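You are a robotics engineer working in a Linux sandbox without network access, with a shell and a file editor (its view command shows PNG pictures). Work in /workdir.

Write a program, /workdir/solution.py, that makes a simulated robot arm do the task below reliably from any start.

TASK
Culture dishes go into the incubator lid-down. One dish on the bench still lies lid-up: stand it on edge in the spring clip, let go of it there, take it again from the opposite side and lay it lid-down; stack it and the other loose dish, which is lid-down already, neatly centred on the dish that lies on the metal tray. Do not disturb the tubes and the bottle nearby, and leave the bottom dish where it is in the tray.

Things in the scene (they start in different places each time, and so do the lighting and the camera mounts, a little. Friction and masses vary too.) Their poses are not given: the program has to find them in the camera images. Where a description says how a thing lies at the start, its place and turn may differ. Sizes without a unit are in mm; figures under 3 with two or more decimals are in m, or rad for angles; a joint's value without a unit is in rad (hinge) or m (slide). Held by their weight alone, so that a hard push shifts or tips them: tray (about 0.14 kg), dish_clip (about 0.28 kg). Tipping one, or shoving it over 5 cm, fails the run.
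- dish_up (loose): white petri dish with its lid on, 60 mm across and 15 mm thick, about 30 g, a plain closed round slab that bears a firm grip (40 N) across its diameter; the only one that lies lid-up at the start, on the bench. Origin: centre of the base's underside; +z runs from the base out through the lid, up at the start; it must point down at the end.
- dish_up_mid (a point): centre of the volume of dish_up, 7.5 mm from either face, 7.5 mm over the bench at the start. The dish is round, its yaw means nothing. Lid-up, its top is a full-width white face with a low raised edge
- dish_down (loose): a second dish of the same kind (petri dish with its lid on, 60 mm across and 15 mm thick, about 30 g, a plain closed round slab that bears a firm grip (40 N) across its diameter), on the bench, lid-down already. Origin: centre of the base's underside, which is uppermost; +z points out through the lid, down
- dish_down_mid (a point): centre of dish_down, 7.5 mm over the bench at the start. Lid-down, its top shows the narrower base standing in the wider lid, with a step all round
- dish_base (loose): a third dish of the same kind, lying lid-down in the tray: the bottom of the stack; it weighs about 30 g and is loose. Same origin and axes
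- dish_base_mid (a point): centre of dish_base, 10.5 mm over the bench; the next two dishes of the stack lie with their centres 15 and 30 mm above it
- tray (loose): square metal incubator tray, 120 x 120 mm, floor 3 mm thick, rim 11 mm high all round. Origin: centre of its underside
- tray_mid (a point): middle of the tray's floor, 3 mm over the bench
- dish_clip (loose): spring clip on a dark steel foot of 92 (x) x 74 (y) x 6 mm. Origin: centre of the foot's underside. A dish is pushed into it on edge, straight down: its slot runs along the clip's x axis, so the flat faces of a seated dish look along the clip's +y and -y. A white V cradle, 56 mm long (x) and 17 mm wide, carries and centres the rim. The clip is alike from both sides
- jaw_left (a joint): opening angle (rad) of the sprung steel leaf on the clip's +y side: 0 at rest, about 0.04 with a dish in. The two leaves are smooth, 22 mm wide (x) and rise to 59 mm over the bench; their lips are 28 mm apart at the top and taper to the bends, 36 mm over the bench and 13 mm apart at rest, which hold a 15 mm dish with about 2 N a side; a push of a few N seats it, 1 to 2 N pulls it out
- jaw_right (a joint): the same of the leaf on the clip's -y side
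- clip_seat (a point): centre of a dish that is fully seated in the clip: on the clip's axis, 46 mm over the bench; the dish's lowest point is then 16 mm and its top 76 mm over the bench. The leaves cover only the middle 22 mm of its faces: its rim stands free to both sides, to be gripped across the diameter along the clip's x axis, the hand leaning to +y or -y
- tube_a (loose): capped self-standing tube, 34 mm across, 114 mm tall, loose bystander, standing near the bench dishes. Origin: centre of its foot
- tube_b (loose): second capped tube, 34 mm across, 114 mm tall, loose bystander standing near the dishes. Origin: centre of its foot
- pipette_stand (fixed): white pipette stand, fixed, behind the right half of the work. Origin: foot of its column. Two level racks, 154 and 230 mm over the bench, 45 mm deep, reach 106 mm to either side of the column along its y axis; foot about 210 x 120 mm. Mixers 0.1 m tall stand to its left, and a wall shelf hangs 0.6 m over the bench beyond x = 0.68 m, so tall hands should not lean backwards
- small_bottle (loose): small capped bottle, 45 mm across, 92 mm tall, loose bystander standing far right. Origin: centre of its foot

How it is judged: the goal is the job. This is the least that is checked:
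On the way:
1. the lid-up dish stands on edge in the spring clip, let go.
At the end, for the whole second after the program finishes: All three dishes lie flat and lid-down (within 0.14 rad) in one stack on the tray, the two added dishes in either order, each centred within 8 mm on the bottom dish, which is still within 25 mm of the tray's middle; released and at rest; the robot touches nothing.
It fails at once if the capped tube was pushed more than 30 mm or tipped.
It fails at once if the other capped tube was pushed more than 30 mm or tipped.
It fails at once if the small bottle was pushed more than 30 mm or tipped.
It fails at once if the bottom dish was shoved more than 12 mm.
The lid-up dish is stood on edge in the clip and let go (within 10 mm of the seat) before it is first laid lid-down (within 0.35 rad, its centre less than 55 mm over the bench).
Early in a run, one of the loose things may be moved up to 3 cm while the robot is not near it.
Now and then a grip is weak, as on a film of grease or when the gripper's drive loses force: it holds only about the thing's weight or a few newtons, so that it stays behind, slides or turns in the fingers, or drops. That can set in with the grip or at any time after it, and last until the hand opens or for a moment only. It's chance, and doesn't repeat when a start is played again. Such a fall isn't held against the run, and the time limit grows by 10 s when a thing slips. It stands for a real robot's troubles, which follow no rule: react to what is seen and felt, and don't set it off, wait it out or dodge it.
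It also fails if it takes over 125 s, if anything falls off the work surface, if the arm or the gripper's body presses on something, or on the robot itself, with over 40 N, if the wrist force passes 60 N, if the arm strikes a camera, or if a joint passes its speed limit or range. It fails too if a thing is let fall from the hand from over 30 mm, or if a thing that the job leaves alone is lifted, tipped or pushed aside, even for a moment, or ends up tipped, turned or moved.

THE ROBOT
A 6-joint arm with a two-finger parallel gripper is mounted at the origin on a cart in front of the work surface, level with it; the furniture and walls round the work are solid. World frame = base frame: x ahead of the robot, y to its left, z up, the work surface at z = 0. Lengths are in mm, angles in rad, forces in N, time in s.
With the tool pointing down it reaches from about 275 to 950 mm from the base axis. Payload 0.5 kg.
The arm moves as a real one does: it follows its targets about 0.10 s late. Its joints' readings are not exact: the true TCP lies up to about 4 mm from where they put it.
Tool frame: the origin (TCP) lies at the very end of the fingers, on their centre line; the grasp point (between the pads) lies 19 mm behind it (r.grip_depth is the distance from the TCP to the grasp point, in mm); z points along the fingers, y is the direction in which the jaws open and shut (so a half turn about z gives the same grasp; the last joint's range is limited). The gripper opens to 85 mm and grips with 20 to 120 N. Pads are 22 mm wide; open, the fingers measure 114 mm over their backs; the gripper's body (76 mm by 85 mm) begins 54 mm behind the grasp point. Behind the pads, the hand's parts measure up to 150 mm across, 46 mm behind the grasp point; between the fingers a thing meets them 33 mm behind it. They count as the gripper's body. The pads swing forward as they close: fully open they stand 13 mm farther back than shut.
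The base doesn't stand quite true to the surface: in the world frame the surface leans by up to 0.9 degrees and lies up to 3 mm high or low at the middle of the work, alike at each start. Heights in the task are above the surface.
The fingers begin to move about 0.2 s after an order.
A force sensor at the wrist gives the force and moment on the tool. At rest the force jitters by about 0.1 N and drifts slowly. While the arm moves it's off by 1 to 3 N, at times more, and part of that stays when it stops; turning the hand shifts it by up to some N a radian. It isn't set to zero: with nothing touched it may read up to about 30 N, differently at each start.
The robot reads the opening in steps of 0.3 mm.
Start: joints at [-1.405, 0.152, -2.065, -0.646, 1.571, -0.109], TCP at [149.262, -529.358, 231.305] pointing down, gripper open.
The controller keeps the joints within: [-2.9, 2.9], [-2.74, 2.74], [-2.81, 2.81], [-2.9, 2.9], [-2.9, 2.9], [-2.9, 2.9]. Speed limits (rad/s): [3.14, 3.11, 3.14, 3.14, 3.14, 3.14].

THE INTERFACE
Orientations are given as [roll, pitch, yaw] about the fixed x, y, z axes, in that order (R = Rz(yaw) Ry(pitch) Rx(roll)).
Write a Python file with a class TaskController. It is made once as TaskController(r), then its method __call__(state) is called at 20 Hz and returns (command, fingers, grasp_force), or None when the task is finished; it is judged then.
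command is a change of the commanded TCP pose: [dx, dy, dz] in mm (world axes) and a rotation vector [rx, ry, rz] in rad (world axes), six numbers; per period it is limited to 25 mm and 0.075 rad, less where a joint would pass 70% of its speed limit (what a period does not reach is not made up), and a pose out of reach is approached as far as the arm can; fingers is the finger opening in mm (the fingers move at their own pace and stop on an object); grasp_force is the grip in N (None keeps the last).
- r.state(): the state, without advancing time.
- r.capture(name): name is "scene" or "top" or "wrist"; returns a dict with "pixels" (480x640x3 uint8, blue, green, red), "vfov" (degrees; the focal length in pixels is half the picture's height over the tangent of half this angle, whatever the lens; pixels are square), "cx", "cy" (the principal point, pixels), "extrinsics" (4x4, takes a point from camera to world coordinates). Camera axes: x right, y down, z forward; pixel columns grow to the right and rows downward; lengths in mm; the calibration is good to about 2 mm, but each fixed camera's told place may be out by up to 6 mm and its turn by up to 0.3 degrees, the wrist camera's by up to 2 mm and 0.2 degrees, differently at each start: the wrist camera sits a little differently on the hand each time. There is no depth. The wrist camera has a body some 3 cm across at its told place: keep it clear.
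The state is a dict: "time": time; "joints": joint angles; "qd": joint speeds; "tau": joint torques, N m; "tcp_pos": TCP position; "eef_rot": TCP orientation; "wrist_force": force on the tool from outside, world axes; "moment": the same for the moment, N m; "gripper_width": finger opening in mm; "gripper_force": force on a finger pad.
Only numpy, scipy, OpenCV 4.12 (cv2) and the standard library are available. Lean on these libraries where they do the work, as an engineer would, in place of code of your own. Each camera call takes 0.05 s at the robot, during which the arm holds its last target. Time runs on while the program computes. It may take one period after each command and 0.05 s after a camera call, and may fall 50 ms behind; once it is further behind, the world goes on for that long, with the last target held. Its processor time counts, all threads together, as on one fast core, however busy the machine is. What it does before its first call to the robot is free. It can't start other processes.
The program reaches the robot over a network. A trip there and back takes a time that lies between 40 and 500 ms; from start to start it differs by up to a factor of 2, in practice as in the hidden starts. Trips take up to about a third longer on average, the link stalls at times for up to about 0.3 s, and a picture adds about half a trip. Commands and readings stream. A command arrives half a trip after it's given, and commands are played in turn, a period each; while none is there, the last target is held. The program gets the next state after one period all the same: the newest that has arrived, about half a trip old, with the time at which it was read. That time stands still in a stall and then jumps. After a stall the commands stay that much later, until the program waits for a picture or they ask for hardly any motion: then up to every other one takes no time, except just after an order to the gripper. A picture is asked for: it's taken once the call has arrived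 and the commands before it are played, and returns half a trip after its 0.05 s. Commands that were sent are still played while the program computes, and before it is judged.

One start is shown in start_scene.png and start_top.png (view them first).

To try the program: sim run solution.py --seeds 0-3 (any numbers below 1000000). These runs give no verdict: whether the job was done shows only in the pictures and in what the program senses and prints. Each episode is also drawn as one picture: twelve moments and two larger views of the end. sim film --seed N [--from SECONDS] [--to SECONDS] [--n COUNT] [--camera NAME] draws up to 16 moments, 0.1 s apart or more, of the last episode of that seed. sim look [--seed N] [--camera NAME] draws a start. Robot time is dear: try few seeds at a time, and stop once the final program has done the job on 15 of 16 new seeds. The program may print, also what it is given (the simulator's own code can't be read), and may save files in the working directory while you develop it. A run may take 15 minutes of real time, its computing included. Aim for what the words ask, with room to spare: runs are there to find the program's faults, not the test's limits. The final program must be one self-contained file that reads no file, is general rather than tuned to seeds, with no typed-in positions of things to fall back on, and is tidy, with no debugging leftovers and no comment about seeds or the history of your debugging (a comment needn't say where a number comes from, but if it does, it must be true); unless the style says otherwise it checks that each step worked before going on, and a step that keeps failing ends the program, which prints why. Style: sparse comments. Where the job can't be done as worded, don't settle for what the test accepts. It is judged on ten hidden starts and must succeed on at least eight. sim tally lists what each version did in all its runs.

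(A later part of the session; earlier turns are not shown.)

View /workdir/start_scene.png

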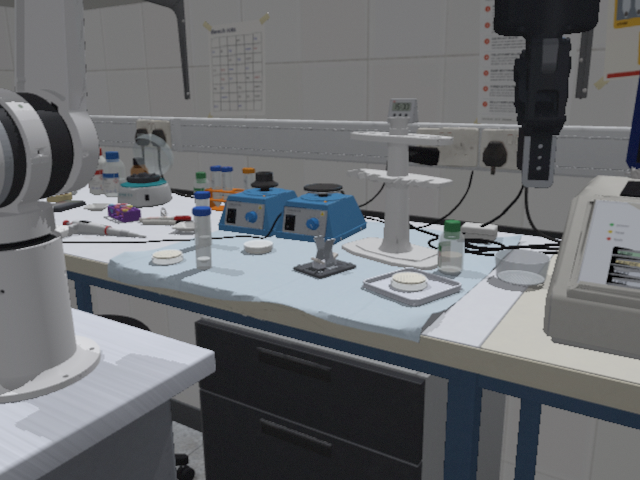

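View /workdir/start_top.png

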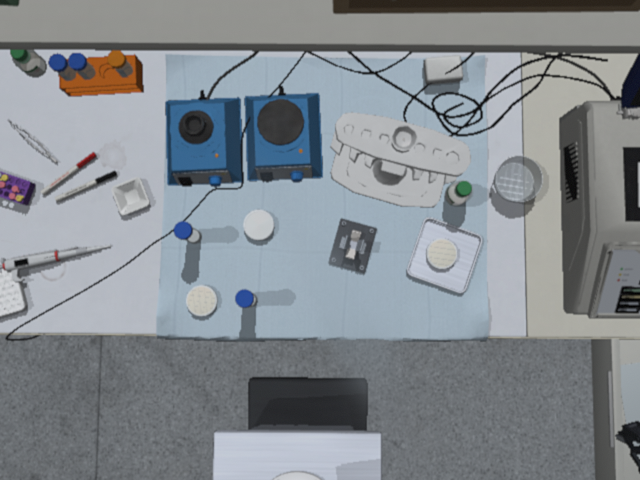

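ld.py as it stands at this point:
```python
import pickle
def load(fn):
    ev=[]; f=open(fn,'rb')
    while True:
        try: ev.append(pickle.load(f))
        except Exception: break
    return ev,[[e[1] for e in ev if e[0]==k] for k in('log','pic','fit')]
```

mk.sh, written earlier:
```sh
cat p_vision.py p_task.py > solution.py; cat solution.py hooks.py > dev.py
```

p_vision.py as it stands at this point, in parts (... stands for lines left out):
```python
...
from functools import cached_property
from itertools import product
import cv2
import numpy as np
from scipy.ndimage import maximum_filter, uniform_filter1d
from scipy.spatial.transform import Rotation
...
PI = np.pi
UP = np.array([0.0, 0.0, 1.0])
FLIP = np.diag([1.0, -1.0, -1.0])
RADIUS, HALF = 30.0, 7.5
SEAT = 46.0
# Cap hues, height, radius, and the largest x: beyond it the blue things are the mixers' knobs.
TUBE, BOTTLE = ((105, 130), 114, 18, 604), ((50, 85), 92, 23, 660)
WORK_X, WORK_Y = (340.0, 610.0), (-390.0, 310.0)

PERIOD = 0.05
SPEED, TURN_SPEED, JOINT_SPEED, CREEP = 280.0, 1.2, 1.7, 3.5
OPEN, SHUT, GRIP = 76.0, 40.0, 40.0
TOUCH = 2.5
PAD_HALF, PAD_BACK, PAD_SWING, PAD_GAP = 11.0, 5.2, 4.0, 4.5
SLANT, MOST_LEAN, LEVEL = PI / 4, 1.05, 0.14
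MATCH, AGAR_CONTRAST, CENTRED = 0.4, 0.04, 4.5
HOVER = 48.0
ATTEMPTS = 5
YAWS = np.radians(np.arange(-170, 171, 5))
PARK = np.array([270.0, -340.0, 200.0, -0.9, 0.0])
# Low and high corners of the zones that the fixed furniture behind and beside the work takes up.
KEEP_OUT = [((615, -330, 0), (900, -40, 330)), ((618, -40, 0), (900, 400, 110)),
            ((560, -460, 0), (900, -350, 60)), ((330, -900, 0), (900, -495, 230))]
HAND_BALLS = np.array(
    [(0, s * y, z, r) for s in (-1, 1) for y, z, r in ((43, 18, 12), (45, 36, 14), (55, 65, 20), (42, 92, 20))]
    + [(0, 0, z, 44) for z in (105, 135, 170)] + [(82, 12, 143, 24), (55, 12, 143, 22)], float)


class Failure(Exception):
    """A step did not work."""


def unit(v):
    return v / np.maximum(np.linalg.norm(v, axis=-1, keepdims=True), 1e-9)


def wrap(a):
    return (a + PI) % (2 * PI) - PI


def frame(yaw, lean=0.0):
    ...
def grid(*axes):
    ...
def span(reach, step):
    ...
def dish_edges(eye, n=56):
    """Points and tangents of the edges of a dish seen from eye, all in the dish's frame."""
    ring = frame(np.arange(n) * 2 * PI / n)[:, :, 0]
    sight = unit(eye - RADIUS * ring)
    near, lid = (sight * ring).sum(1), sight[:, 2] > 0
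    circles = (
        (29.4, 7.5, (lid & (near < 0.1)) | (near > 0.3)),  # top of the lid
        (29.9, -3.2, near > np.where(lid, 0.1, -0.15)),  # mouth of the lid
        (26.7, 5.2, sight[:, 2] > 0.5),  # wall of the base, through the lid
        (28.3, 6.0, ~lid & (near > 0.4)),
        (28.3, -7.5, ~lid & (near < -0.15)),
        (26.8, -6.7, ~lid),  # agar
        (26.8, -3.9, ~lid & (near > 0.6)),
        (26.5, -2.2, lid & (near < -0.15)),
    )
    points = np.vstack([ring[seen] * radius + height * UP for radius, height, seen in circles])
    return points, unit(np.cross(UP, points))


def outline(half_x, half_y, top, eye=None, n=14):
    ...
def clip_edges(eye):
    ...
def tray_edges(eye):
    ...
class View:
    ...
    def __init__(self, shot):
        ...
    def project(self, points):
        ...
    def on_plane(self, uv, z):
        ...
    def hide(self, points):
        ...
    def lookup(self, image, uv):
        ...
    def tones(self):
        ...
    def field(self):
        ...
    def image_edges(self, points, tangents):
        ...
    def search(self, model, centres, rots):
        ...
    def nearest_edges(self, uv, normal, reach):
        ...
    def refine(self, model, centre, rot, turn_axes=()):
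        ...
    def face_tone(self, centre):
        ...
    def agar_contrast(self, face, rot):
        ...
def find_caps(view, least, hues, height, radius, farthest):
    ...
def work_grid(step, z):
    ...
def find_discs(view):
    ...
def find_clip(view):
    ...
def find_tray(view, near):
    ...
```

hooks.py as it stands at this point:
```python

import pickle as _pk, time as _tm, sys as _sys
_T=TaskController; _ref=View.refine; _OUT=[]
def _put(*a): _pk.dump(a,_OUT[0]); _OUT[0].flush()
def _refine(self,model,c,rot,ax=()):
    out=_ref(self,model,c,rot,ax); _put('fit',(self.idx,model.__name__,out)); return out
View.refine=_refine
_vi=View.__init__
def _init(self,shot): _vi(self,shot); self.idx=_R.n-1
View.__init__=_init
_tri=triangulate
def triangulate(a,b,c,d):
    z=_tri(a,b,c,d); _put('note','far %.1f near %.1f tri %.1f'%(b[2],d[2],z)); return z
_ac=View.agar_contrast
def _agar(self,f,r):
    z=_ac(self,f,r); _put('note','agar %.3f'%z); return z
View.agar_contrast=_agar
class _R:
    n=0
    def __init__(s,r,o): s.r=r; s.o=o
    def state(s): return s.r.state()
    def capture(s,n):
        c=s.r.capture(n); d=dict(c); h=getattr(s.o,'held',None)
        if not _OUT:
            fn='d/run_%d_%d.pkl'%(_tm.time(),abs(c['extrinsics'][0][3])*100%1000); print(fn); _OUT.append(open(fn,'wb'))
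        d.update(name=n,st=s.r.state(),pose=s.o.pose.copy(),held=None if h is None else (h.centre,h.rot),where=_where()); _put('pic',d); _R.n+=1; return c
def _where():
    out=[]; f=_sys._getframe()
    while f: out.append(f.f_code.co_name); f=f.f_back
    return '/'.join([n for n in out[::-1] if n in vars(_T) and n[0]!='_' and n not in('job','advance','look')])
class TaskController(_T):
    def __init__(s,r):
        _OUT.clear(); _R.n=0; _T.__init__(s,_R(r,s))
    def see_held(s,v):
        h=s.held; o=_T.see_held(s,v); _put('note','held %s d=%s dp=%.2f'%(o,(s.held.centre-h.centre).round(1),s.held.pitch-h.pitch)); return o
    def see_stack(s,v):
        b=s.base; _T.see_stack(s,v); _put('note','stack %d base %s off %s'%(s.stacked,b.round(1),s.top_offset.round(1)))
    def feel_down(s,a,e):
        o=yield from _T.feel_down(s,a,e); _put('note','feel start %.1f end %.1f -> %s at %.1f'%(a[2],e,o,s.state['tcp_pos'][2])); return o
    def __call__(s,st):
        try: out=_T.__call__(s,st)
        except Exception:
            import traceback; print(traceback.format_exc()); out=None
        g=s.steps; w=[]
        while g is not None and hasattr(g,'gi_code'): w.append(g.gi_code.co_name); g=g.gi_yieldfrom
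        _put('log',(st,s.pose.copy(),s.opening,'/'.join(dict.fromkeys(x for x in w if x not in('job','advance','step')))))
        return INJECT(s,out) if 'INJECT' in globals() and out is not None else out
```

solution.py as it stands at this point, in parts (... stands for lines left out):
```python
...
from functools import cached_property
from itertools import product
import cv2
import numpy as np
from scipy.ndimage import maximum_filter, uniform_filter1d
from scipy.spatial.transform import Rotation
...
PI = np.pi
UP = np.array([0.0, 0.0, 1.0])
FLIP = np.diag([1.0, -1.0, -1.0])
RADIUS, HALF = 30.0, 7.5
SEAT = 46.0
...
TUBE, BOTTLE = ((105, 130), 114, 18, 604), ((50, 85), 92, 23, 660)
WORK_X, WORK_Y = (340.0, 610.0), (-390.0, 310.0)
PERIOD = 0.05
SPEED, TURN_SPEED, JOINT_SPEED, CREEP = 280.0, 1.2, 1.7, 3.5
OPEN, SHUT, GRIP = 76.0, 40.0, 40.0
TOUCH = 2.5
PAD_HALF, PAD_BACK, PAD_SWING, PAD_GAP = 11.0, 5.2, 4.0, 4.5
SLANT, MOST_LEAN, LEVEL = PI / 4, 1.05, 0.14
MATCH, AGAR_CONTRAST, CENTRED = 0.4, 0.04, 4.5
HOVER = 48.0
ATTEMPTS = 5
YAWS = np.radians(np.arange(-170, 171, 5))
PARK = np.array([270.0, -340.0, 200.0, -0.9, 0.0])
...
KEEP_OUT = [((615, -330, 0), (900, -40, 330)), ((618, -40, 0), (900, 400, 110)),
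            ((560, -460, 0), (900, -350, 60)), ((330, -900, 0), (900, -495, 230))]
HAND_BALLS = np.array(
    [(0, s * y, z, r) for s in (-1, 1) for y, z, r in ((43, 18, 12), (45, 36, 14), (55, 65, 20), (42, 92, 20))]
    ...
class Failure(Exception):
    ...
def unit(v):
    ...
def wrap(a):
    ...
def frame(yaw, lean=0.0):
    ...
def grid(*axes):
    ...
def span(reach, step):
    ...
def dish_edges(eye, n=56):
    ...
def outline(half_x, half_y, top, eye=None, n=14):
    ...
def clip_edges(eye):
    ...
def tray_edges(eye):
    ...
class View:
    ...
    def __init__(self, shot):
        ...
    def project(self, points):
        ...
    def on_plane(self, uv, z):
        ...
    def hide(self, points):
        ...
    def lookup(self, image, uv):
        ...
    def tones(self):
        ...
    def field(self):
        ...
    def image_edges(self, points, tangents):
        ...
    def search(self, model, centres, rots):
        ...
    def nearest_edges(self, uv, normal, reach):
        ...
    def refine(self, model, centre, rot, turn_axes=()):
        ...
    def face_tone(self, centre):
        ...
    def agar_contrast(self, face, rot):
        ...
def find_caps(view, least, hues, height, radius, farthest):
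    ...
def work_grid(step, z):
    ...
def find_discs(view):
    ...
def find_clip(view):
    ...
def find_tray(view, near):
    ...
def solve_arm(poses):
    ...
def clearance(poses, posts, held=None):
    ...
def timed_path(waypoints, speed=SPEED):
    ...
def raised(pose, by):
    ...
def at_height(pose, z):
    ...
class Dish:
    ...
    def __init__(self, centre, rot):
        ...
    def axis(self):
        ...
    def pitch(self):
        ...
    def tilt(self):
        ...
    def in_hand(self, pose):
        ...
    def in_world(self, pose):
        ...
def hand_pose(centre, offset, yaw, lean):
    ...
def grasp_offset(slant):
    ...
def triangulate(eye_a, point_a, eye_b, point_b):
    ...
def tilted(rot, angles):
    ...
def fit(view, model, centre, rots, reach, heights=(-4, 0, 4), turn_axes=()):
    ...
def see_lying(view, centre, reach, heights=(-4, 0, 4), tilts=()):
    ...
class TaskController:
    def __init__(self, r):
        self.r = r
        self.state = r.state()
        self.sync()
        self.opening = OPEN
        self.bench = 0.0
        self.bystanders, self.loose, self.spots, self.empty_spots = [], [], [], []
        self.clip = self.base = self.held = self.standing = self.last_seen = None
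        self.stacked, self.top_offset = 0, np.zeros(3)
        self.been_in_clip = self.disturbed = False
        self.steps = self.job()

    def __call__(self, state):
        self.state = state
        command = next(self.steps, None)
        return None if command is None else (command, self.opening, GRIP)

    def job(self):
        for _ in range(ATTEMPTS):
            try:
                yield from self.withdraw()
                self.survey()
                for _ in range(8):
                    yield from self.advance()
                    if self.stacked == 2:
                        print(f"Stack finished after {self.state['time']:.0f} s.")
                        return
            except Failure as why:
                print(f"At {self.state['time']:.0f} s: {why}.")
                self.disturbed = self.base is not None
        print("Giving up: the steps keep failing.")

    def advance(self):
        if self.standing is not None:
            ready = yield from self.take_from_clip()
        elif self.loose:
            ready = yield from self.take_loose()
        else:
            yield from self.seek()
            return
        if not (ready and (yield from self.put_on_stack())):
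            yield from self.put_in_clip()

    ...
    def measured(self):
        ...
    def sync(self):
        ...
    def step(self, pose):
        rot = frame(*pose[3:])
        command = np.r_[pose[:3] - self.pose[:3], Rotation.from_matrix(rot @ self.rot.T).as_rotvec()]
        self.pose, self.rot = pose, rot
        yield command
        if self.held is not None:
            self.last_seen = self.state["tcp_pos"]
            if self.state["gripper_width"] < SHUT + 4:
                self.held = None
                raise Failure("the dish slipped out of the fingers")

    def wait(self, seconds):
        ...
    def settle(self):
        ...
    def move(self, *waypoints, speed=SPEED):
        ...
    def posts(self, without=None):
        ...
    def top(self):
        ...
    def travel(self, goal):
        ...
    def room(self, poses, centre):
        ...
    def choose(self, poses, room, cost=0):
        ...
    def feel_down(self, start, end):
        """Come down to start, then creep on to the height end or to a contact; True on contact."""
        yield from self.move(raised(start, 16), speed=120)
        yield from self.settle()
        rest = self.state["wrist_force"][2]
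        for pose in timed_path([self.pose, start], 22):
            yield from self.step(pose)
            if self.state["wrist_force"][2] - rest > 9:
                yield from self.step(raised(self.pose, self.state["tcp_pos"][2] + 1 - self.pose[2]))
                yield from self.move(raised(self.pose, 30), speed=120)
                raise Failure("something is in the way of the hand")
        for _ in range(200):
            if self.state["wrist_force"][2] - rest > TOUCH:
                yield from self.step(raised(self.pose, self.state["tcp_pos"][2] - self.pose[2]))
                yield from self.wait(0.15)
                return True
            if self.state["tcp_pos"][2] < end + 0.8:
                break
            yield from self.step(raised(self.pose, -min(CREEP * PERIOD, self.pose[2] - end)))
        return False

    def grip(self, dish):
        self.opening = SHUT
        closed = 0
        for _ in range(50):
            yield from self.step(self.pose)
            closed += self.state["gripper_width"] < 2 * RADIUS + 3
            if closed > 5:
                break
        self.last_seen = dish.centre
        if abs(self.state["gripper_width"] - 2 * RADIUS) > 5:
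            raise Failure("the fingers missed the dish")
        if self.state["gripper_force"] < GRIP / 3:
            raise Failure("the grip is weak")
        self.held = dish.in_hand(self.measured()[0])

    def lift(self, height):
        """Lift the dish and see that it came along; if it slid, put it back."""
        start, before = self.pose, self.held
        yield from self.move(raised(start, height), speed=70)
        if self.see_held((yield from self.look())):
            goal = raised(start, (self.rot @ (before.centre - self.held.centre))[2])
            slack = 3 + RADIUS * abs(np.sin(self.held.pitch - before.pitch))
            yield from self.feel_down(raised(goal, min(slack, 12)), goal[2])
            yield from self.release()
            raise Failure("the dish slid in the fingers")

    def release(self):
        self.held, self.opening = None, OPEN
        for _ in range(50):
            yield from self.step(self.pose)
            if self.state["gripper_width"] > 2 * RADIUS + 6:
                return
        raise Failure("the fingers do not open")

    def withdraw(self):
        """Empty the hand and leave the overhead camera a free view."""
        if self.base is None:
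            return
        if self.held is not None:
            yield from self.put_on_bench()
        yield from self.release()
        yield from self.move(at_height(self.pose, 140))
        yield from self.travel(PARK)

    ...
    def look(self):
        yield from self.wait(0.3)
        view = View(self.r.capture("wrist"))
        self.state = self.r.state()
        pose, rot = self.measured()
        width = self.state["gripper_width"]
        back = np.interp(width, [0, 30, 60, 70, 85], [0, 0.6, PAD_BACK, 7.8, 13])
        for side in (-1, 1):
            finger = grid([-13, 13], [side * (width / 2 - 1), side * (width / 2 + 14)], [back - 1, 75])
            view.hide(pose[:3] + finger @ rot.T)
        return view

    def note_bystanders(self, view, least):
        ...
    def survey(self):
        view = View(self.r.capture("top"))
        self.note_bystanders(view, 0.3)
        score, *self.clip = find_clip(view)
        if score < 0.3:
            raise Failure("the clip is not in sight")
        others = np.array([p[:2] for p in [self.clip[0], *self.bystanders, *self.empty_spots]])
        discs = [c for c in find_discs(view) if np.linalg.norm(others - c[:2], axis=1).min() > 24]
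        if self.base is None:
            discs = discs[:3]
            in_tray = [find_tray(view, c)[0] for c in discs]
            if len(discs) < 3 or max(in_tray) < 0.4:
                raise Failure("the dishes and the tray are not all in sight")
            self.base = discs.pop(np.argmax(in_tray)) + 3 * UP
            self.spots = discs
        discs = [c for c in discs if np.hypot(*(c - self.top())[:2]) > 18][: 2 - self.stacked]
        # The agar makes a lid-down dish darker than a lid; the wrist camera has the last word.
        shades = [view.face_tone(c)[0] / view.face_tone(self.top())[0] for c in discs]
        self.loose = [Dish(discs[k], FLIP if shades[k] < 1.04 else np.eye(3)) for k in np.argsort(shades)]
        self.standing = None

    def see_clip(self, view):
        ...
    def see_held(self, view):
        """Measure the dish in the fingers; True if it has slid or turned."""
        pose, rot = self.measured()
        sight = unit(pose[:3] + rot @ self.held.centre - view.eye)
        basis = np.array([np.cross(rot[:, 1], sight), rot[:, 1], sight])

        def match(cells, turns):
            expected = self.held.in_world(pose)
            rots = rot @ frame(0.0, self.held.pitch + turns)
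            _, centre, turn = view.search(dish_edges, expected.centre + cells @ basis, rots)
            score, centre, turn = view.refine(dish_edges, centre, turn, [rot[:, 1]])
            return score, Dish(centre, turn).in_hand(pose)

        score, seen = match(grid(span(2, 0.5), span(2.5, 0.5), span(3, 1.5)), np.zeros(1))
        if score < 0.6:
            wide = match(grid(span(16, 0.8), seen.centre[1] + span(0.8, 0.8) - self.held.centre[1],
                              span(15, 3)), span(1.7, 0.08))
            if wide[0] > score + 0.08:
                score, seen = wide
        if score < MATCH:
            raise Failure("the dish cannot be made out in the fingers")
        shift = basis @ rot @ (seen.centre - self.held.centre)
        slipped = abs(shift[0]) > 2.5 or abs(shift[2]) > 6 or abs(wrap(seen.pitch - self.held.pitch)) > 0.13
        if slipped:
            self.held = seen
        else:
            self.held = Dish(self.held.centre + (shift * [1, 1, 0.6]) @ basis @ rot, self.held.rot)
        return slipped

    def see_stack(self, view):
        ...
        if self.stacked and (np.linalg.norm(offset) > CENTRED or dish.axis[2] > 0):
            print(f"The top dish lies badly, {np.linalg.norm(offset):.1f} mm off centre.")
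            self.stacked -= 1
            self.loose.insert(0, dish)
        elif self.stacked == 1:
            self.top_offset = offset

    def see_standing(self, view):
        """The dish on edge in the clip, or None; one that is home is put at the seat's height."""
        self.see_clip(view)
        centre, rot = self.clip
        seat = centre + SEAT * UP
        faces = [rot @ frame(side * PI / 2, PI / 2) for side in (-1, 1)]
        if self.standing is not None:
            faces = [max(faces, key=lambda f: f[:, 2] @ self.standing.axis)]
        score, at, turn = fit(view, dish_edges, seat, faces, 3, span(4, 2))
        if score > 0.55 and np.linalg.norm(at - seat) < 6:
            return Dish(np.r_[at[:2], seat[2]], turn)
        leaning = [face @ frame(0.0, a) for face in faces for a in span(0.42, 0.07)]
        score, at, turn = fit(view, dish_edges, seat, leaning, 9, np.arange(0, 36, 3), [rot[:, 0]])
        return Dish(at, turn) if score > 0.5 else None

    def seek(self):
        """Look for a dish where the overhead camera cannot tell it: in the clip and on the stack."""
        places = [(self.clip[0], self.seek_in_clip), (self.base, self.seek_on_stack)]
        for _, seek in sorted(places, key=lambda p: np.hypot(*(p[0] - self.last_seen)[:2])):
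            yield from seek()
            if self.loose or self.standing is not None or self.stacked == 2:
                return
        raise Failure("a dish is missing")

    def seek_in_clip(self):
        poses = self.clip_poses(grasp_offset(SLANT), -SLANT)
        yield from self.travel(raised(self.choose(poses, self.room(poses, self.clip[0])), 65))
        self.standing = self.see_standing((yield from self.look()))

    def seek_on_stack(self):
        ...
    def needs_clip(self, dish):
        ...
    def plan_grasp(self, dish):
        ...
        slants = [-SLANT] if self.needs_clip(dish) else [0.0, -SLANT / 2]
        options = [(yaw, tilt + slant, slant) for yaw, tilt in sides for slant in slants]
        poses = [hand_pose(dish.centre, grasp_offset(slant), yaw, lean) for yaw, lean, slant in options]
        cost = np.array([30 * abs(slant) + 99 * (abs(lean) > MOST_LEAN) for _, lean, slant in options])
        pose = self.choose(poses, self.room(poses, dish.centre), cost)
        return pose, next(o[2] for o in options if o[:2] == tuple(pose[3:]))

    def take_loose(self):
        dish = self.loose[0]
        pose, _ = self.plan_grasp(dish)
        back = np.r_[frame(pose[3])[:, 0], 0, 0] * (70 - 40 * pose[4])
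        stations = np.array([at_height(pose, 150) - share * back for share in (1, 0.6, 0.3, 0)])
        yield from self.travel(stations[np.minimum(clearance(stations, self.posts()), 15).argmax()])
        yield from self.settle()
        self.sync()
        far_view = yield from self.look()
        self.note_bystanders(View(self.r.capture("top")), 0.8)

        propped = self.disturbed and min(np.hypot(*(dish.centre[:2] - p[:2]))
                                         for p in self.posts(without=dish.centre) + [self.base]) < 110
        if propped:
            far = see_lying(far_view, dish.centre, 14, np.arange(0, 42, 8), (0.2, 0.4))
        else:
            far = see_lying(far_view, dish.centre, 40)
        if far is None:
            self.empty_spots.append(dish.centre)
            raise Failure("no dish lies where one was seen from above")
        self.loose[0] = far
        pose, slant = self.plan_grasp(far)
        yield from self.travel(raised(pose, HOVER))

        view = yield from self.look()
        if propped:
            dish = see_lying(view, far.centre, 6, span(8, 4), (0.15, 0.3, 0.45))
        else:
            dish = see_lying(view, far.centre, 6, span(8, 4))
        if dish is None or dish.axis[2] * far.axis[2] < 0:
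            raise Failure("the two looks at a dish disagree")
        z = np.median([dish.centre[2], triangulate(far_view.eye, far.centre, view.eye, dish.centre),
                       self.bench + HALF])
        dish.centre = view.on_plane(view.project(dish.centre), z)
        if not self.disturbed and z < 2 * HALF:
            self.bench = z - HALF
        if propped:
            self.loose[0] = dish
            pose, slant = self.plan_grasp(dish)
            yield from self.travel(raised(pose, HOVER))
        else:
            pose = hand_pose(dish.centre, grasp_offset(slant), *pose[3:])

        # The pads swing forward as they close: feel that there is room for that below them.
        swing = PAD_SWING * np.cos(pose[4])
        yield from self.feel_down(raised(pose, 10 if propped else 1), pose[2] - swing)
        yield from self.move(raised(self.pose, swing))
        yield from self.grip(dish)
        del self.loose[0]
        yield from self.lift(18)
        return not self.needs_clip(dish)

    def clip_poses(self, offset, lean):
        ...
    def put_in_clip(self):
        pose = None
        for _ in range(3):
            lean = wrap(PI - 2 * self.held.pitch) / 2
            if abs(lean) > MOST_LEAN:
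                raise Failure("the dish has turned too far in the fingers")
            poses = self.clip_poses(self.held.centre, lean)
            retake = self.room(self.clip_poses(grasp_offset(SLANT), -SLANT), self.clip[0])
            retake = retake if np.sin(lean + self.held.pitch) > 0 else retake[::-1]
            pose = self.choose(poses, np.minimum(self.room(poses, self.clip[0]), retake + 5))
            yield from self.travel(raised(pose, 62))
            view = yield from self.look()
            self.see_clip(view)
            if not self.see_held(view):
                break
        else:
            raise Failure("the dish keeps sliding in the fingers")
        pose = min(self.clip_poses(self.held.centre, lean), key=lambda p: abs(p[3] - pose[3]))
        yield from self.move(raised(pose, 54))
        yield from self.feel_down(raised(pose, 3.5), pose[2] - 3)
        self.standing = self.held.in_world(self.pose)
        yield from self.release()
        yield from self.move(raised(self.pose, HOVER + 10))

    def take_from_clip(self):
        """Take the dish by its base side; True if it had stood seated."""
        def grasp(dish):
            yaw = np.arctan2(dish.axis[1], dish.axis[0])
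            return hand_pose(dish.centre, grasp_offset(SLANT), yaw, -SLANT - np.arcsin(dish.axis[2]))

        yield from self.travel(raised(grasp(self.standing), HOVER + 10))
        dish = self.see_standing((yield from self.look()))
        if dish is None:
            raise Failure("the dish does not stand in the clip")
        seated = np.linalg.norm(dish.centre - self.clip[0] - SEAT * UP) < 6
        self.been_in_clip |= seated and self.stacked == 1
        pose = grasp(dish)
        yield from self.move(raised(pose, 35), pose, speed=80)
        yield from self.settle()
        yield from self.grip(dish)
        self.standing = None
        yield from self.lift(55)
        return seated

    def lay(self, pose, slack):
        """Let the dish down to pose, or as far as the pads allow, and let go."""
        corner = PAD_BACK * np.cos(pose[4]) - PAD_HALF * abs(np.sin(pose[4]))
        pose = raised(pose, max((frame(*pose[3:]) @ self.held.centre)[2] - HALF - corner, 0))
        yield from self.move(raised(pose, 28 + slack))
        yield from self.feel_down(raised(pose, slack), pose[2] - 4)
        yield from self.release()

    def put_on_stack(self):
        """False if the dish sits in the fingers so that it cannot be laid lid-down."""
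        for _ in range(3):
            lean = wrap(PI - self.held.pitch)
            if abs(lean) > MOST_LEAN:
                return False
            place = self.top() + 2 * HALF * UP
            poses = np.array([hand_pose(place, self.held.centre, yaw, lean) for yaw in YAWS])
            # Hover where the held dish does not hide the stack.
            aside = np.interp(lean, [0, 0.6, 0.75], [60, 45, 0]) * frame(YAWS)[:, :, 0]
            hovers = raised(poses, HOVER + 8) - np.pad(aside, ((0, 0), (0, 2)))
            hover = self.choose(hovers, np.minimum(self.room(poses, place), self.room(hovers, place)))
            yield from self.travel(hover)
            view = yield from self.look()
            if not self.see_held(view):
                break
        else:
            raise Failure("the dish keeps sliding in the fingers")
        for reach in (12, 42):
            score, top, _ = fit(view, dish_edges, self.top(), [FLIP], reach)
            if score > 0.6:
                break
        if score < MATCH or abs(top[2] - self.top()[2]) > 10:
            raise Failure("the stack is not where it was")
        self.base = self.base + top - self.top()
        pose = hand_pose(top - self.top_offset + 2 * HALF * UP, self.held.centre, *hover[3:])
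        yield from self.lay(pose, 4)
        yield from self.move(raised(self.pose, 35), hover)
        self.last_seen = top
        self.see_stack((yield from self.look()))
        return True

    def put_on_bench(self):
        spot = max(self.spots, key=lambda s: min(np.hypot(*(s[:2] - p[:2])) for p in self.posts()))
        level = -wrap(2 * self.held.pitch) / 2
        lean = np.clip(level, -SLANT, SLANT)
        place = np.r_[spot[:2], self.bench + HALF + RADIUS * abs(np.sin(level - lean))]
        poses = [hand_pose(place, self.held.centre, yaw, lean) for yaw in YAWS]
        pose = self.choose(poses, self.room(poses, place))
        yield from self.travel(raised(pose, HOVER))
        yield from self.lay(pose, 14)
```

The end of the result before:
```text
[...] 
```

```bash
cd /workdir; cat > t3.py <<'E'
from solution import *
import pickle
np.set_printoptions(precision=2,suppress=True,linewidth=170)
log,pics,fits=pickle.load(open('old/run_1799219469_497.pkl','rb'))
out=[]
for i in (11,12):
    v=View(pics[i]); s,c,R=fit(v,clip_edges,np.array([501,-234,-1.]),[frame(-.02)],6,turn_axes=[UP]); print(s,c)
    d=Dish(*pics[11]['held']).in_world(pics[i]['pose']); s2,c2,R2=fit(v,dish_edges,d.centre,[d.rot],6); print(s2,c2,c2-c)
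    P=np.vstack([clip_edges((v.eye-c)@R)[0],[[x,y,z] for x in(-11,11) for y,z in((14,59),(-14,59),(-6.5,36),(6.5,36))],[[x,-8.5,z] for x in(-28,28) for z in(25,30)]])@R.T+c
    im=cv2.resize(v.pixels[:,160:560],None,fx=2.4,fy=2.4,interpolation=cv2.INTER_CUBIC)
    for q in (v.project(np.vstack([P,dish_edges((v.eye-c2)@R2)[0]@R2.T+c2]))-[159.5,-.5])*2.4: cv2.circle(im,tuple(np.int32(q*16)),28,(0,0,255),-1,cv2.LINE_AA,4)
    out.append(cv2.convertScaleAbs(im,alpha=1.3))
cv2.imwrite('m.png',np.hstack(out))
E
python3 t3.py
```

View /workdir/m.png

```text
0.8571428571428571 [ 501.   -235.57   -0.63]
0.6573426573426573 [ 495.29 -228.53  104.25] [ -5.71   7.04 104.89]
0.8214285714285714 [ 502.43 -233.9    -0.64]
0.7552447552447552 [ 502.58 -238.67   47.73] [ 0.14 -4.78 48.38]
```

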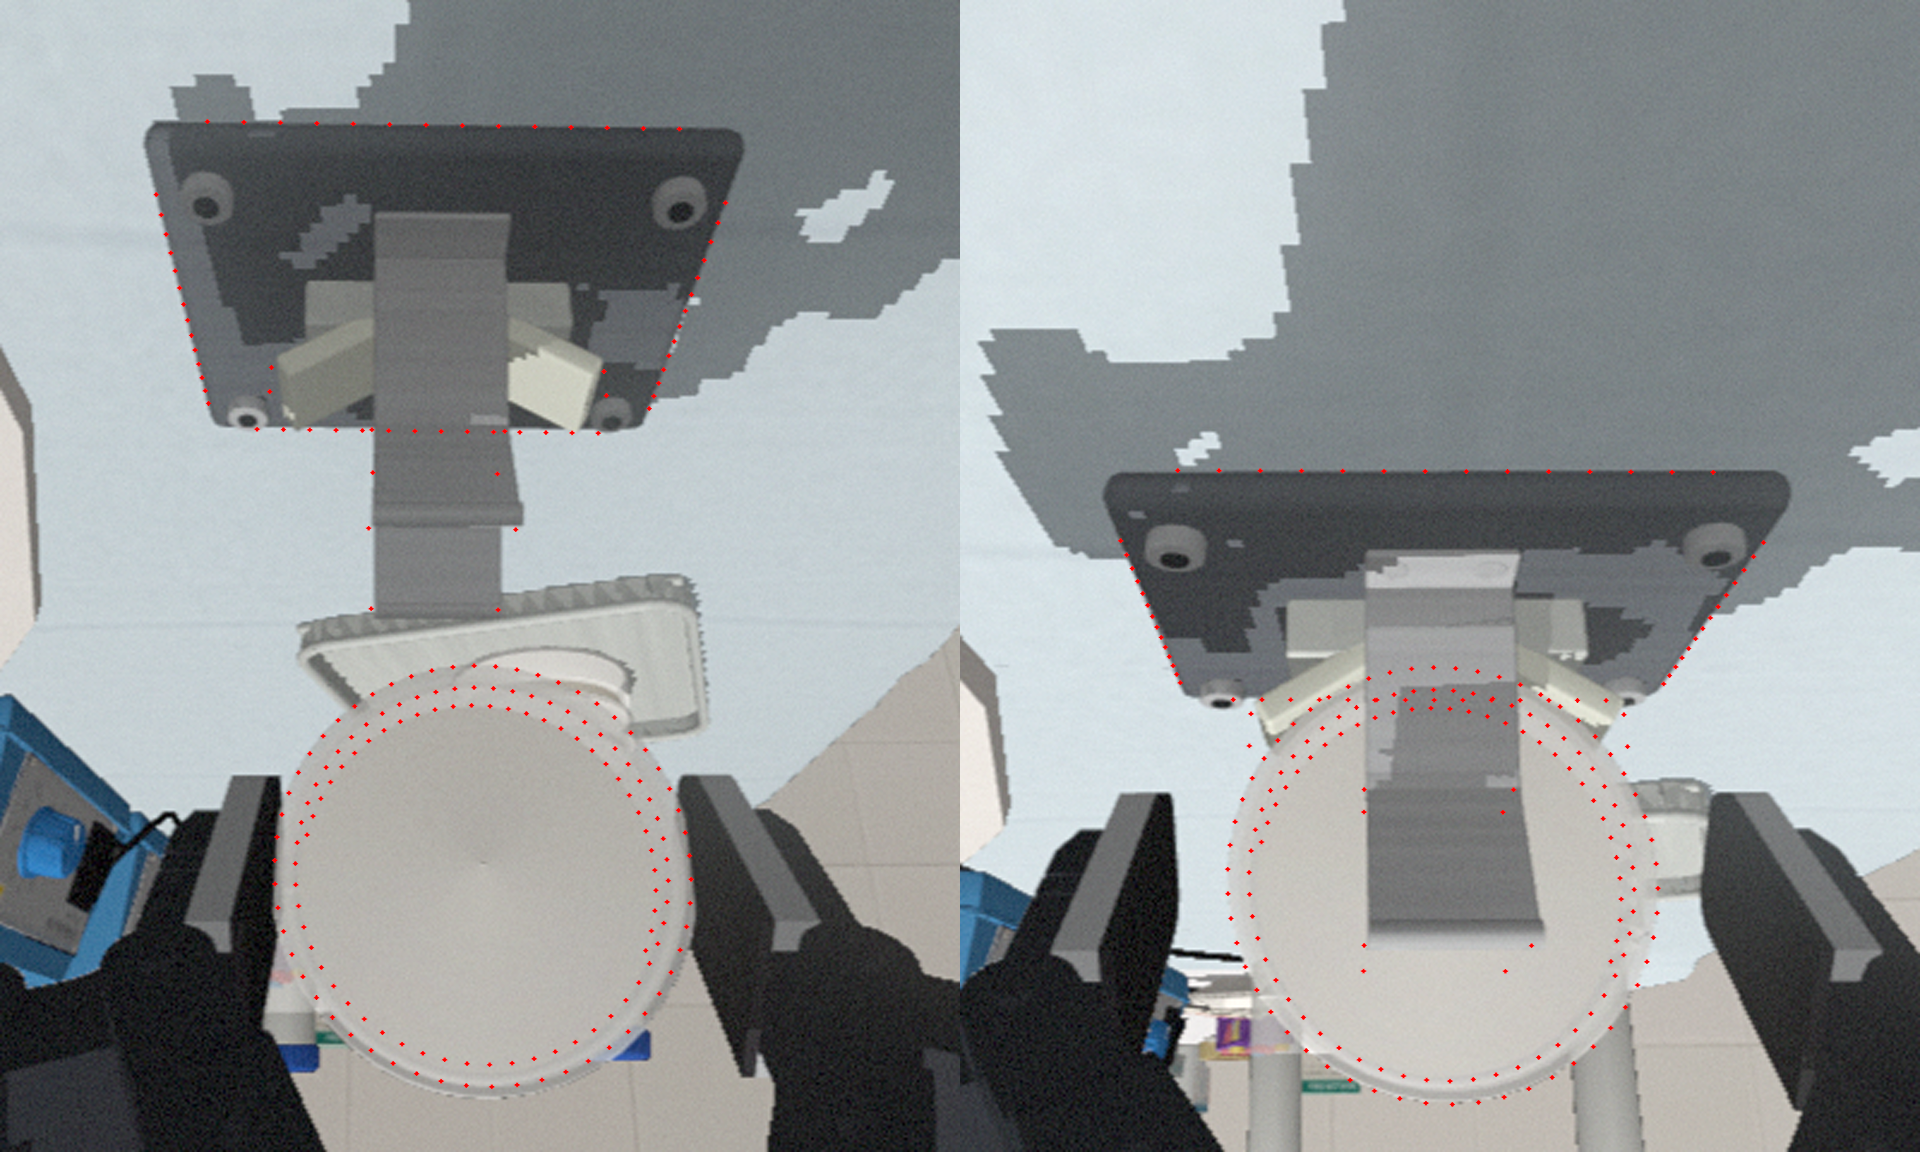

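```bash
cd /workdir; python3 - <<'E'
import re
s=open('p_vision.py').read()
s=s.replace('''        (28.3, -7.5, ~lid & (near < -0.15)),''','''        (28.3, -7.5, np.where(lid, near > 0.85, near < -0.15)),  # bottom of the base''')
s=s.replace('''    return points, unit(np.cross(UP, points))
''','''    tangents = unit(np.cross(UP, points))
    if abs(unit(eye)[2]) < 0.5:
        bearing = np.arctan2(eye[1], eye[0]) + np.array([-1, 1]) * np.arccos(RADIUS / np.hypot(*eye[:2]))
        flanks = np.vstack([29.4 * frame(bearing)[:, :, 0] + h * UP for h in np.linspace(-1.5, 6, 9)])
        points, tangents = np.vstack([points, flanks]), np.vstack([tangents, np.tile(UP, (len(flanks), 1))])
    return points, tangents
''')
s=s.replace('''    """A step did not work."""
''','''    """A step did not work."""


class Retry(Failure):
    """A step did not work, but everything still lies about where it was."""
''')
s=s.replace("PARK = np.array([270.0, -340.0, 200.0, -0.9, 0.0])\n","").replace("1.7, 3.5","1.7, 4.0").replace("ATTEMPTS = 5","ATTEMPTS = 6")
open('p_vision.py','w').write(s)

s=open('p_task.py').read()
def rep(name,new,cls=True):
    global s
    ind='    ' if cls else ''
    m=re.search(r'^%sdef %s\(.*?(?=^%sdef |^    # ---- |^class |^# ----|\Z)'%(ind,name,ind),s,re.S|re.M); assert m,name
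    s=s[:m.start()]+new+s[m.end():]
rep('triangulate','',False)
s=s.replace("self.clip = self.base = self.held = self.standing = self.last_seen = None","self.clip = self.base = self.held = self.standing = self.last_held = None").replace("self.been_in_clip = self.disturbed = False","self.been_in_clip = self.felt_seat = False")
s=s.replace("self.bench = 0.0","self.bench = None")
rep('job','''    def job(self):
        lost = True
        for _ in range(ATTEMPTS):
            try:
                if self.base is not None:
                    yield from self.withdraw(lost)
                if lost:
                    self.survey()
                for _ in range(6):
                    yield from self.advance()
                    if self.stacked == 2:
                        print(f"Stack finished after {self.state['time']:.0f} s.")
                        return
                raise Failure("the stack does not grow")
            except Failure as why:
                print(f"At {self.state['time']:.0f} s: {why}.")
                lost = not isinstance(why, Retry)
        print("Giving up: the steps keep failing.")

''')
s=s.replace('''        if self.held is not None:
            self.last_seen = self.state["tcp_pos"]
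            if self.state["gripper_width"] < SHUT + 4:
                self.held = None
                raise Failure("the dish slipped out of the fingers")
''','''        if self.held is not None and self.state["gripper_width"] < SHUT + 4:
            self.forget_held()
            raise Failure("the dish slipped out of the fingers")

    def forget_held(self):
        if self.held is not None:
            self.last_held, self.held = self.held.in_world(self.measured()[0]), None
''')
rep('feel_down','''    def feel_down(self, start, end, via=()):
        """Come down to start, then creep on to the height end or to a contact; True on contact."""
        rest = self.state["wrist_force"][2]
        yield from self.move(*via, raised(start, 10), speed=130)
        for pose in timed_path([self.pose, start], 24)[:-3]:
            yield from self.step(pose)
            if self.state["wrist_force"][2] - rest > 10:
                yield from self.stop()
                yield from self.move(raised(self.pose, 30), speed=130)
                raise Failure("something is in the way of the hand")
        for _ in range(150):
            if self.state["wrist_force"][2] - rest > TOUCH:
                yield from self.stop()
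                return True
            if self.state["tcp_pos"][2] < end + 1:
                break
            yield from self.step(raised(self.pose, -min(CREEP * PERIOD, self.pose[2] - end)))
        return False

    def stop(self):
        """Take back the commands that ran on past a contact."""
        yield from self.step(raised(self.pose, np.clip(self.state["tcp_pos"][2] - self.pose[2], 0, 20)))
        yield from self.wait(0.1)

''')
rep('grip','''    def grip(self, dish):
        self.opening, self.last_held = SHUT, dish
        closed = 0
        for _ in range(50):
            yield from self.step(self.pose)
            closed += self.state["gripper_width"] < 2 * RADIUS + 3
            if closed > 4:
                break
        if abs(self.state["gripper_width"] - 2 * RADIUS) > 6:
            raise Retry("the fingers missed the dish")
        if self.state["gripper_force"] < WEAK:
            raise Retry("the grip is weak")
        self.held = dish.in_hand(self.measured()[0])

''')
rep('lift','''    def lift(self, height):
        """Lift the dish and see that it came along firmly; if not, put it back."""
        start, before = self.pose, self.held
        try:
            yield from self.move(raised(start, height), speed=70)
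            slid = self.see_held((yield from self.look()))
            if slid or self.state["gripper_force"] < WEAK:
                goal = raised(start, (self.rot @ (before.centre - self.held.centre))[2])
                slack = 3 + RADIUS * abs(np.sin(self.held.pitch - before.pitch))
                yield from self.feel_down(raised(goal, min(slack, 12)), goal[2] - 1)
                yield from self.release()
                raise Failure("the dish is not held firmly")
        except Failure as why:
            self.felt_seat = False
            if self.held is None:
                raise Retry(why) from why
            raise

''')
s=s.replace("        self.held, self.opening = None, OPEN\n","        self.forget_held()\n        self.opening = OPEN\n")
rep('withdraw','''    def withdraw(self, out_of_view):
        """Empty the hand and raise it, if need be to where it hides nothing from the overhead camera."""
        if self.held is not None:
            yield from self.put_on_bench()
        yield from self.release()
        yield from self.move(at_height(self.pose, 95))
        if out_of_view:
            y, yaw = np.clip(self.pose[1], -200, 150), np.clip(self.pose[3], -0.5, 0.5)
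            yield from self.travel(np.array([290, y, 240, yaw, 0]))

''')
s=s.replace("yield from self.wait(0.3)","yield from self.wait(0.25)").replace("abs(shift[0]) > 2.5","abs(shift[0]) > 3").replace("[1, 1, 0.6]","[1, 1, 0.5]")
s=s.replace("        self.standing = None\n\n    def see_clip","        self.standing, self.felt_seat = None, False\n\n    def see_clip")
rep('see_standing','''    def see_standing(self, view):
        """The dish on edge in the clip, seated or caught higher up between the leaves, or None."""
        self.see_clip(view)
        centre, rot = self.clip
        seat = centre + SEAT * UP
        side = np.copysign(PI / 2, rot[:, 1] @ self.last_held.axis)
        face = rot @ frame(side, PI / 2)
        cells = grid(span(1.5, 0.5), span(2, 0.5), span(2, 2)) @ rot.T
        best, dish = view.search(dish_edges, seat + cells, [face])[0], Dish(seat, face)
        if not self.felt_seat:
            best += 0.03
            cells = grid(span(6, 0.75), span(3, 0.6), np.arange(6, 30, 3)) @ rot.T
            for tip in span(0.35, 0.05):
                leaning = face @ frame(0.0, tip)
                top = seat + RADIUS * np.sin(tip) * face[:, 2]
                score, at, _ = view.search(dish_edges, top + cells, [leaning])
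                if score > best:
                    best, dish = score, Dish(at, leaning)
        return dish if best > STANDING_MATCH else None

''')
s=s.replace("(p[0] - self.last_seen)","(p[0] - self.last_held.centre)").replace("        self.last_seen = top\n","")
s=s.replace('''        places = [(self.clip[0], self.seek_in_clip), (self.base, self.seek_on_stack)]
''','''        if self.last_held is None:
            raise Failure("a dish is missing")
        places = [(self.clip[0], self.seek_in_clip), (self.base, self.seek_on_stack)]
''')
rep('take_loose','''    def may_be_propped(self, centre):
        """Whether a dish that has been dropped may rest on the tray, the clip or another dish."""
        def within(point, distance):
            return np.hypot(*(centre - point)[:2]) < distance

        if self.last_held is None or any(within(spot, 12) for spot in self.spots):
            return False
        return (within(self.base, 120) or within(self.clip[0], 90)
                or any(within(d.centre, 2 * RADIUS + 3) for d in self.loose[1:]))

    def take_loose(self):
        """Pick up the next lying dish; True if it can go straight to the stack."""
        dish = self.loose[0]
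        yield from self.travel(at_height(self.plan_grasp(dish)[0], 140))
        if self.bench is None:
            yield from self.settle()
            self.sync()
        view = yield from self.look()
        self.note_bystanders(View(self.r.capture("top")), 0.8)
        propped = self.may_be_propped(dish.centre)
        if propped:
            far = see_lying(view, dish.centre, 14, np.arange(4, 48, 8) - dish.centre[2], (0.2, 0.4))
        else:
            far = see_lying(view, dish.centre, 42)
        if far is None:
            self.empty_spots.append(dish.centre)
            raise Failure("no dish lies where one was seen")
        self.loose[0] = far
        pose, slant = self.plan_grasp(far)
        yield from self.travel(raised(pose, HOVER))

        view = yield from self.look()
        dish = see_lying(view, far.centre, 6, span(9, 3), (0.15, 0.3, 0.45) if propped else ())
        if dish is None or dish.axis[2] * far.axis[2] < 0:
            raise Failure("the two looks at a dish disagree")
        self.loose[0] = dish
        if propped:
            pose, slant = self.plan_grasp(dish)
            yield from self.travel(raised(pose, HOVER))
            # The pads swing forward as they close: feel that there is room for that below them.
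            swing = PAD_SWING * np.cos(pose[4])
            yield from self.feel_down(raised(pose, 8), pose[2] - swing)
            yield from self.move(raised(self.pose, swing))
        else:
            expected, spread = (0, 6) if self.bench is None else (self.bench, 3)
            self.bench = np.clip(dish.centre[2] - HALF, expected - spread, expected + spread)
            dish.centre = view.on_plane(view.project(dish.centre), self.bench + HALF)
            pose = hand_pose(dish.centre, grasp_offset(slant), *pose[3:])
            yield from self.move(raised(pose, 25), pose, speed=80)
            yield from self.wait(0.25)
        yield from self.grip(dish)
        yield from self.lift(18)
        del self.loose[0]
        return not self.needs_clip(dish)

''')
s=s.replace('''        yield from self.move(raised(pose, 54))
        yield from self.feel_down(raised(pose, 3.5), pose[2] - 3)
        self.standing = self.held.in_world(self.pose)
        yield from self.release()
''','''        self.felt_seat = yield from self.feel_down(raised(pose, 6.5), pose[2] - 2, [raised(pose, 58)])
        yield from self.release()
        self.standing = self.last_held
''')
s=s.replace('''        seated = np.linalg.norm(dish.centre - self.clip[0] - SEAT * UP) < 6
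''','''        self.standing = dish
        seated = dish.centre[2] < self.clip[0][2] + SEAT + 1
''').replace('''        yield from self.settle()
        yield from self.grip(dish)
        self.standing = None
        yield from self.lift(55)
''','''        yield from self.wait(0.25)
        yield from self.grip(dish)
        yield from self.lift(55)
        self.standing = None
''')
s=s.replace('''        yield from self.move(raised(pose, 28 + slack))
        yield from self.feel_down(raised(pose, slack), pose[2] - 4)
''','''        yield from self.feel_down(raised(pose, slack), pose[2] - 4, [raised(pose, 28 + slack)])
''').replace("self.bench + HALF + RADIUS","(self.bench or 0) + HALF + RADIUS")
open('p_task.py','w').write(s)
s=open('p_vision.py').read()
s=s.replace("TOUCH = 2.5","TOUCH, WEAK = 3.0, 12.0").replace("MATCH, AGAR_CONTRAST, CENTRED = 0.4, 0.04, 4.5","MATCH, STANDING_MATCH, AGAR_CONTRAST, CENTRED = 0.4, 0.2, 0.055, 4.5")
open('p_vision.py','w').write(s)
s=open('hooks.py').read()
s=s[:s.index('_tri=')]+'''_se=View.search
def _search(self,m,c,r):
    o=_se(self,m,c,r)
    if _sys._getframe(1).f_code.co_name=='see_standing' and len(c)<300: _put('note','standing %.2f %s'%(o[0],(o[1]-c.mean(0)).round(1)))
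    return o
View.search=_search
'''+s[s.index('_ac='):]
s=s.replace("def feel_down(s,a,e):","def feel_down(s,a,e,via=()):").replace("feel_down(s,a,e);","feel_down(s,a,e,via);")
open('hooks.py','w').write(s)
E
sh mk.sh; mv d/run_* old/; cat > t4.py <<'E'
from solution import *
import pickle
from ld import load
np.set_printoptions(precision=2,suppress=True,linewidth=170)
class R:
    def __init__(s,c): s.c=c
    def state(s): return s.c['st']
    def capture(s,n): return s.c
def mk(c):
    t=TaskController(R(c)); t.wait=lambda s:iter(())
    try: next(t.look())
    except StopIteration as e: return t,e.value
A=load('old/run_1799219842_635.pkl')[1]; B=load('old/run_1799219842_142.pkl')[1]; C=pickle.load(open('old/run_1799219469_497.pkl','rb'))
se=View.search
def s2(self,m,c,r):
    o=se(self,m,c,r)
    if m is dish_edges and V: print(round(float(o[0]),2),end=' ')
    return o
View.search=s2;V=1
for D,i,ax,c,y in((A,16,1,[473.7,-280.5,-2],-.15),(A,19,1,[474,-274.6,-2],-.15),(A,20,1,[474,-274.6,-2],-.15),(B,12,1,[545,-311,-2],-.25),(C,13,-1,[503,-236,-3],0),(A,17,1,[473.7,-280.5,-2],-.15),(B,13,1,[545,-311,-2],-.25),(A,15,1,[473.7,-280.5,-2],-.15)):
    t,v=mk(D[1][i]); t.clip=[np.array(c,float),frame(y)]; t.last_held=Dish(c,frame(ax*PI/2,PI/2)); d=t.see_standing(v); print('\n',i,d and (d.centre-t.clip[0],d.axis))
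V=0
for D in(A,B,C):
  for i,c in enumerate(D[1]):
    if c['held'] is not None and c['name']=='wrist':
        t,v=mk(c); t.held=Dish(*c['held']); h=t.held; print(i,c['where'][-25:],t.see_held(v),t.held.centre-h.centre,round(t.held.pitch-h.pitch,2))
E
python3 t4.py
```

```text
0.4 0.35 0.4 0.37 0.35 0.45 0.43 0.3 0.3 0.29 0.25 0.24 0.2 0.19 
 16 (array([-0.23, -1.78, 52.  ]), array([0.13, 0.99, 0.1 ]))
0.25 0.38 0.32 0.28 0.42 0.44 0.38 0.4 0.36 0.3 0.28 0.33 0.28 0.29 
 19 (array([-0.32, -2.37, 52.  ]), array([0.13, 0.99, 0.1 ]))
0.3 0.31 0.31 0.29 0.3 0.46 0.44 0.43 0.35 0.31 0.27 0.29 0.26 0.24 
 20 (array([-0.15, -1.18, 52.  ]), array([0.13, 0.99, 0.1 ]))
0.54 0.33 0.36 0.31 0.3 0.37 0.49 0.49 0.32 0.31 0.3 0.3 0.24 0.21 
 12 (array([ 0.,  0., 46.]), array([0.24, 0.97, 0.  ]))
0.49 0.26 0.27 0.29 0.28 0.35 0.45 0.42 0.3 0.27 0.25 0.25 0.22 0.18 
 13 (array([ 0.,  0., 46.]), array([-0.02, -1.  ,  0.  ]))
0.17 0.29 0.35 0.3 0.27 0.21 0.23 0.24 0.22 0.19 0.19 0.19 0.21 0.2 
 17 (array([ 2.65, -8.45, 55.  ]), array([0.13, 0.96, 0.25]))
0.21 0.31 0.3 0.26 0.32 0.23 0.26 0.24 0.24 0.19 0.23 0.21 0.21 0.24 
 13 (array([ 2.85, -7.18, 52.  ]), array([0.24, 0.96, 0.15]))
0.1 0.05 0.06 0.06 0.07 0.08 0.07 0.07 0.08 0.11 0.1 0.1 0.09 0.1 
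 15 None
8 take_loose/lift False [ 0.13  0.14 -0.39] 0.0
9 put_on_stack False [ 0.56 -0.07  0.91] 0.0
14 take_loose/lift False [ 1.13 -1.52 -0.27] 0.0
15 put_in_clip False [0.2  0.12 1.23] 0.0
17 take_from_clip/lift False [ 2.69 -0.67 -0.82] 0.0
24 take_from_clip/lift False [ 0.53  0.68 -1.56] 0.0
25 put_on_stack False [-0.48  0.27 -0.13] 0.0
30 take_loose/lift True [12.74 -0.79  6.13] -0.34
4 take_loose/lift False [ 0.33 -0.18 -0.18] 0.0
5 put_on_stack False [0.04 0.26 0.47] 0.0
10 take_loose/lift False [ 0.99 -1.99  0.02] 0.0
11 put_in_clip False [0.64 0.52 1.34] 0.0
13 take_from_clip/lift False [ 0.37 -1.05  0.6 ] 0.0
14 put_on_stack False [-1.13 -0.39 -0.71] 0.0
4 next_move/take_loose/look False [-0.69  1.34  1.23] 0.0
5 xt_move/put_on_stack/look False [-0.78  1.44  1.31] 0.0
10 next_move/take_loose/look False [0.9  1.48 1.04] 0.0
11 ext_move/put_in_clip/look False [0.98 1.62 1.72] 0.0
14 _move/take_from_clip/look False [2.51 1.65 0.22] 0.0
15 xt_move/put_on_stack/look False [ 1.69  1.7  -0.37] 0.0
```

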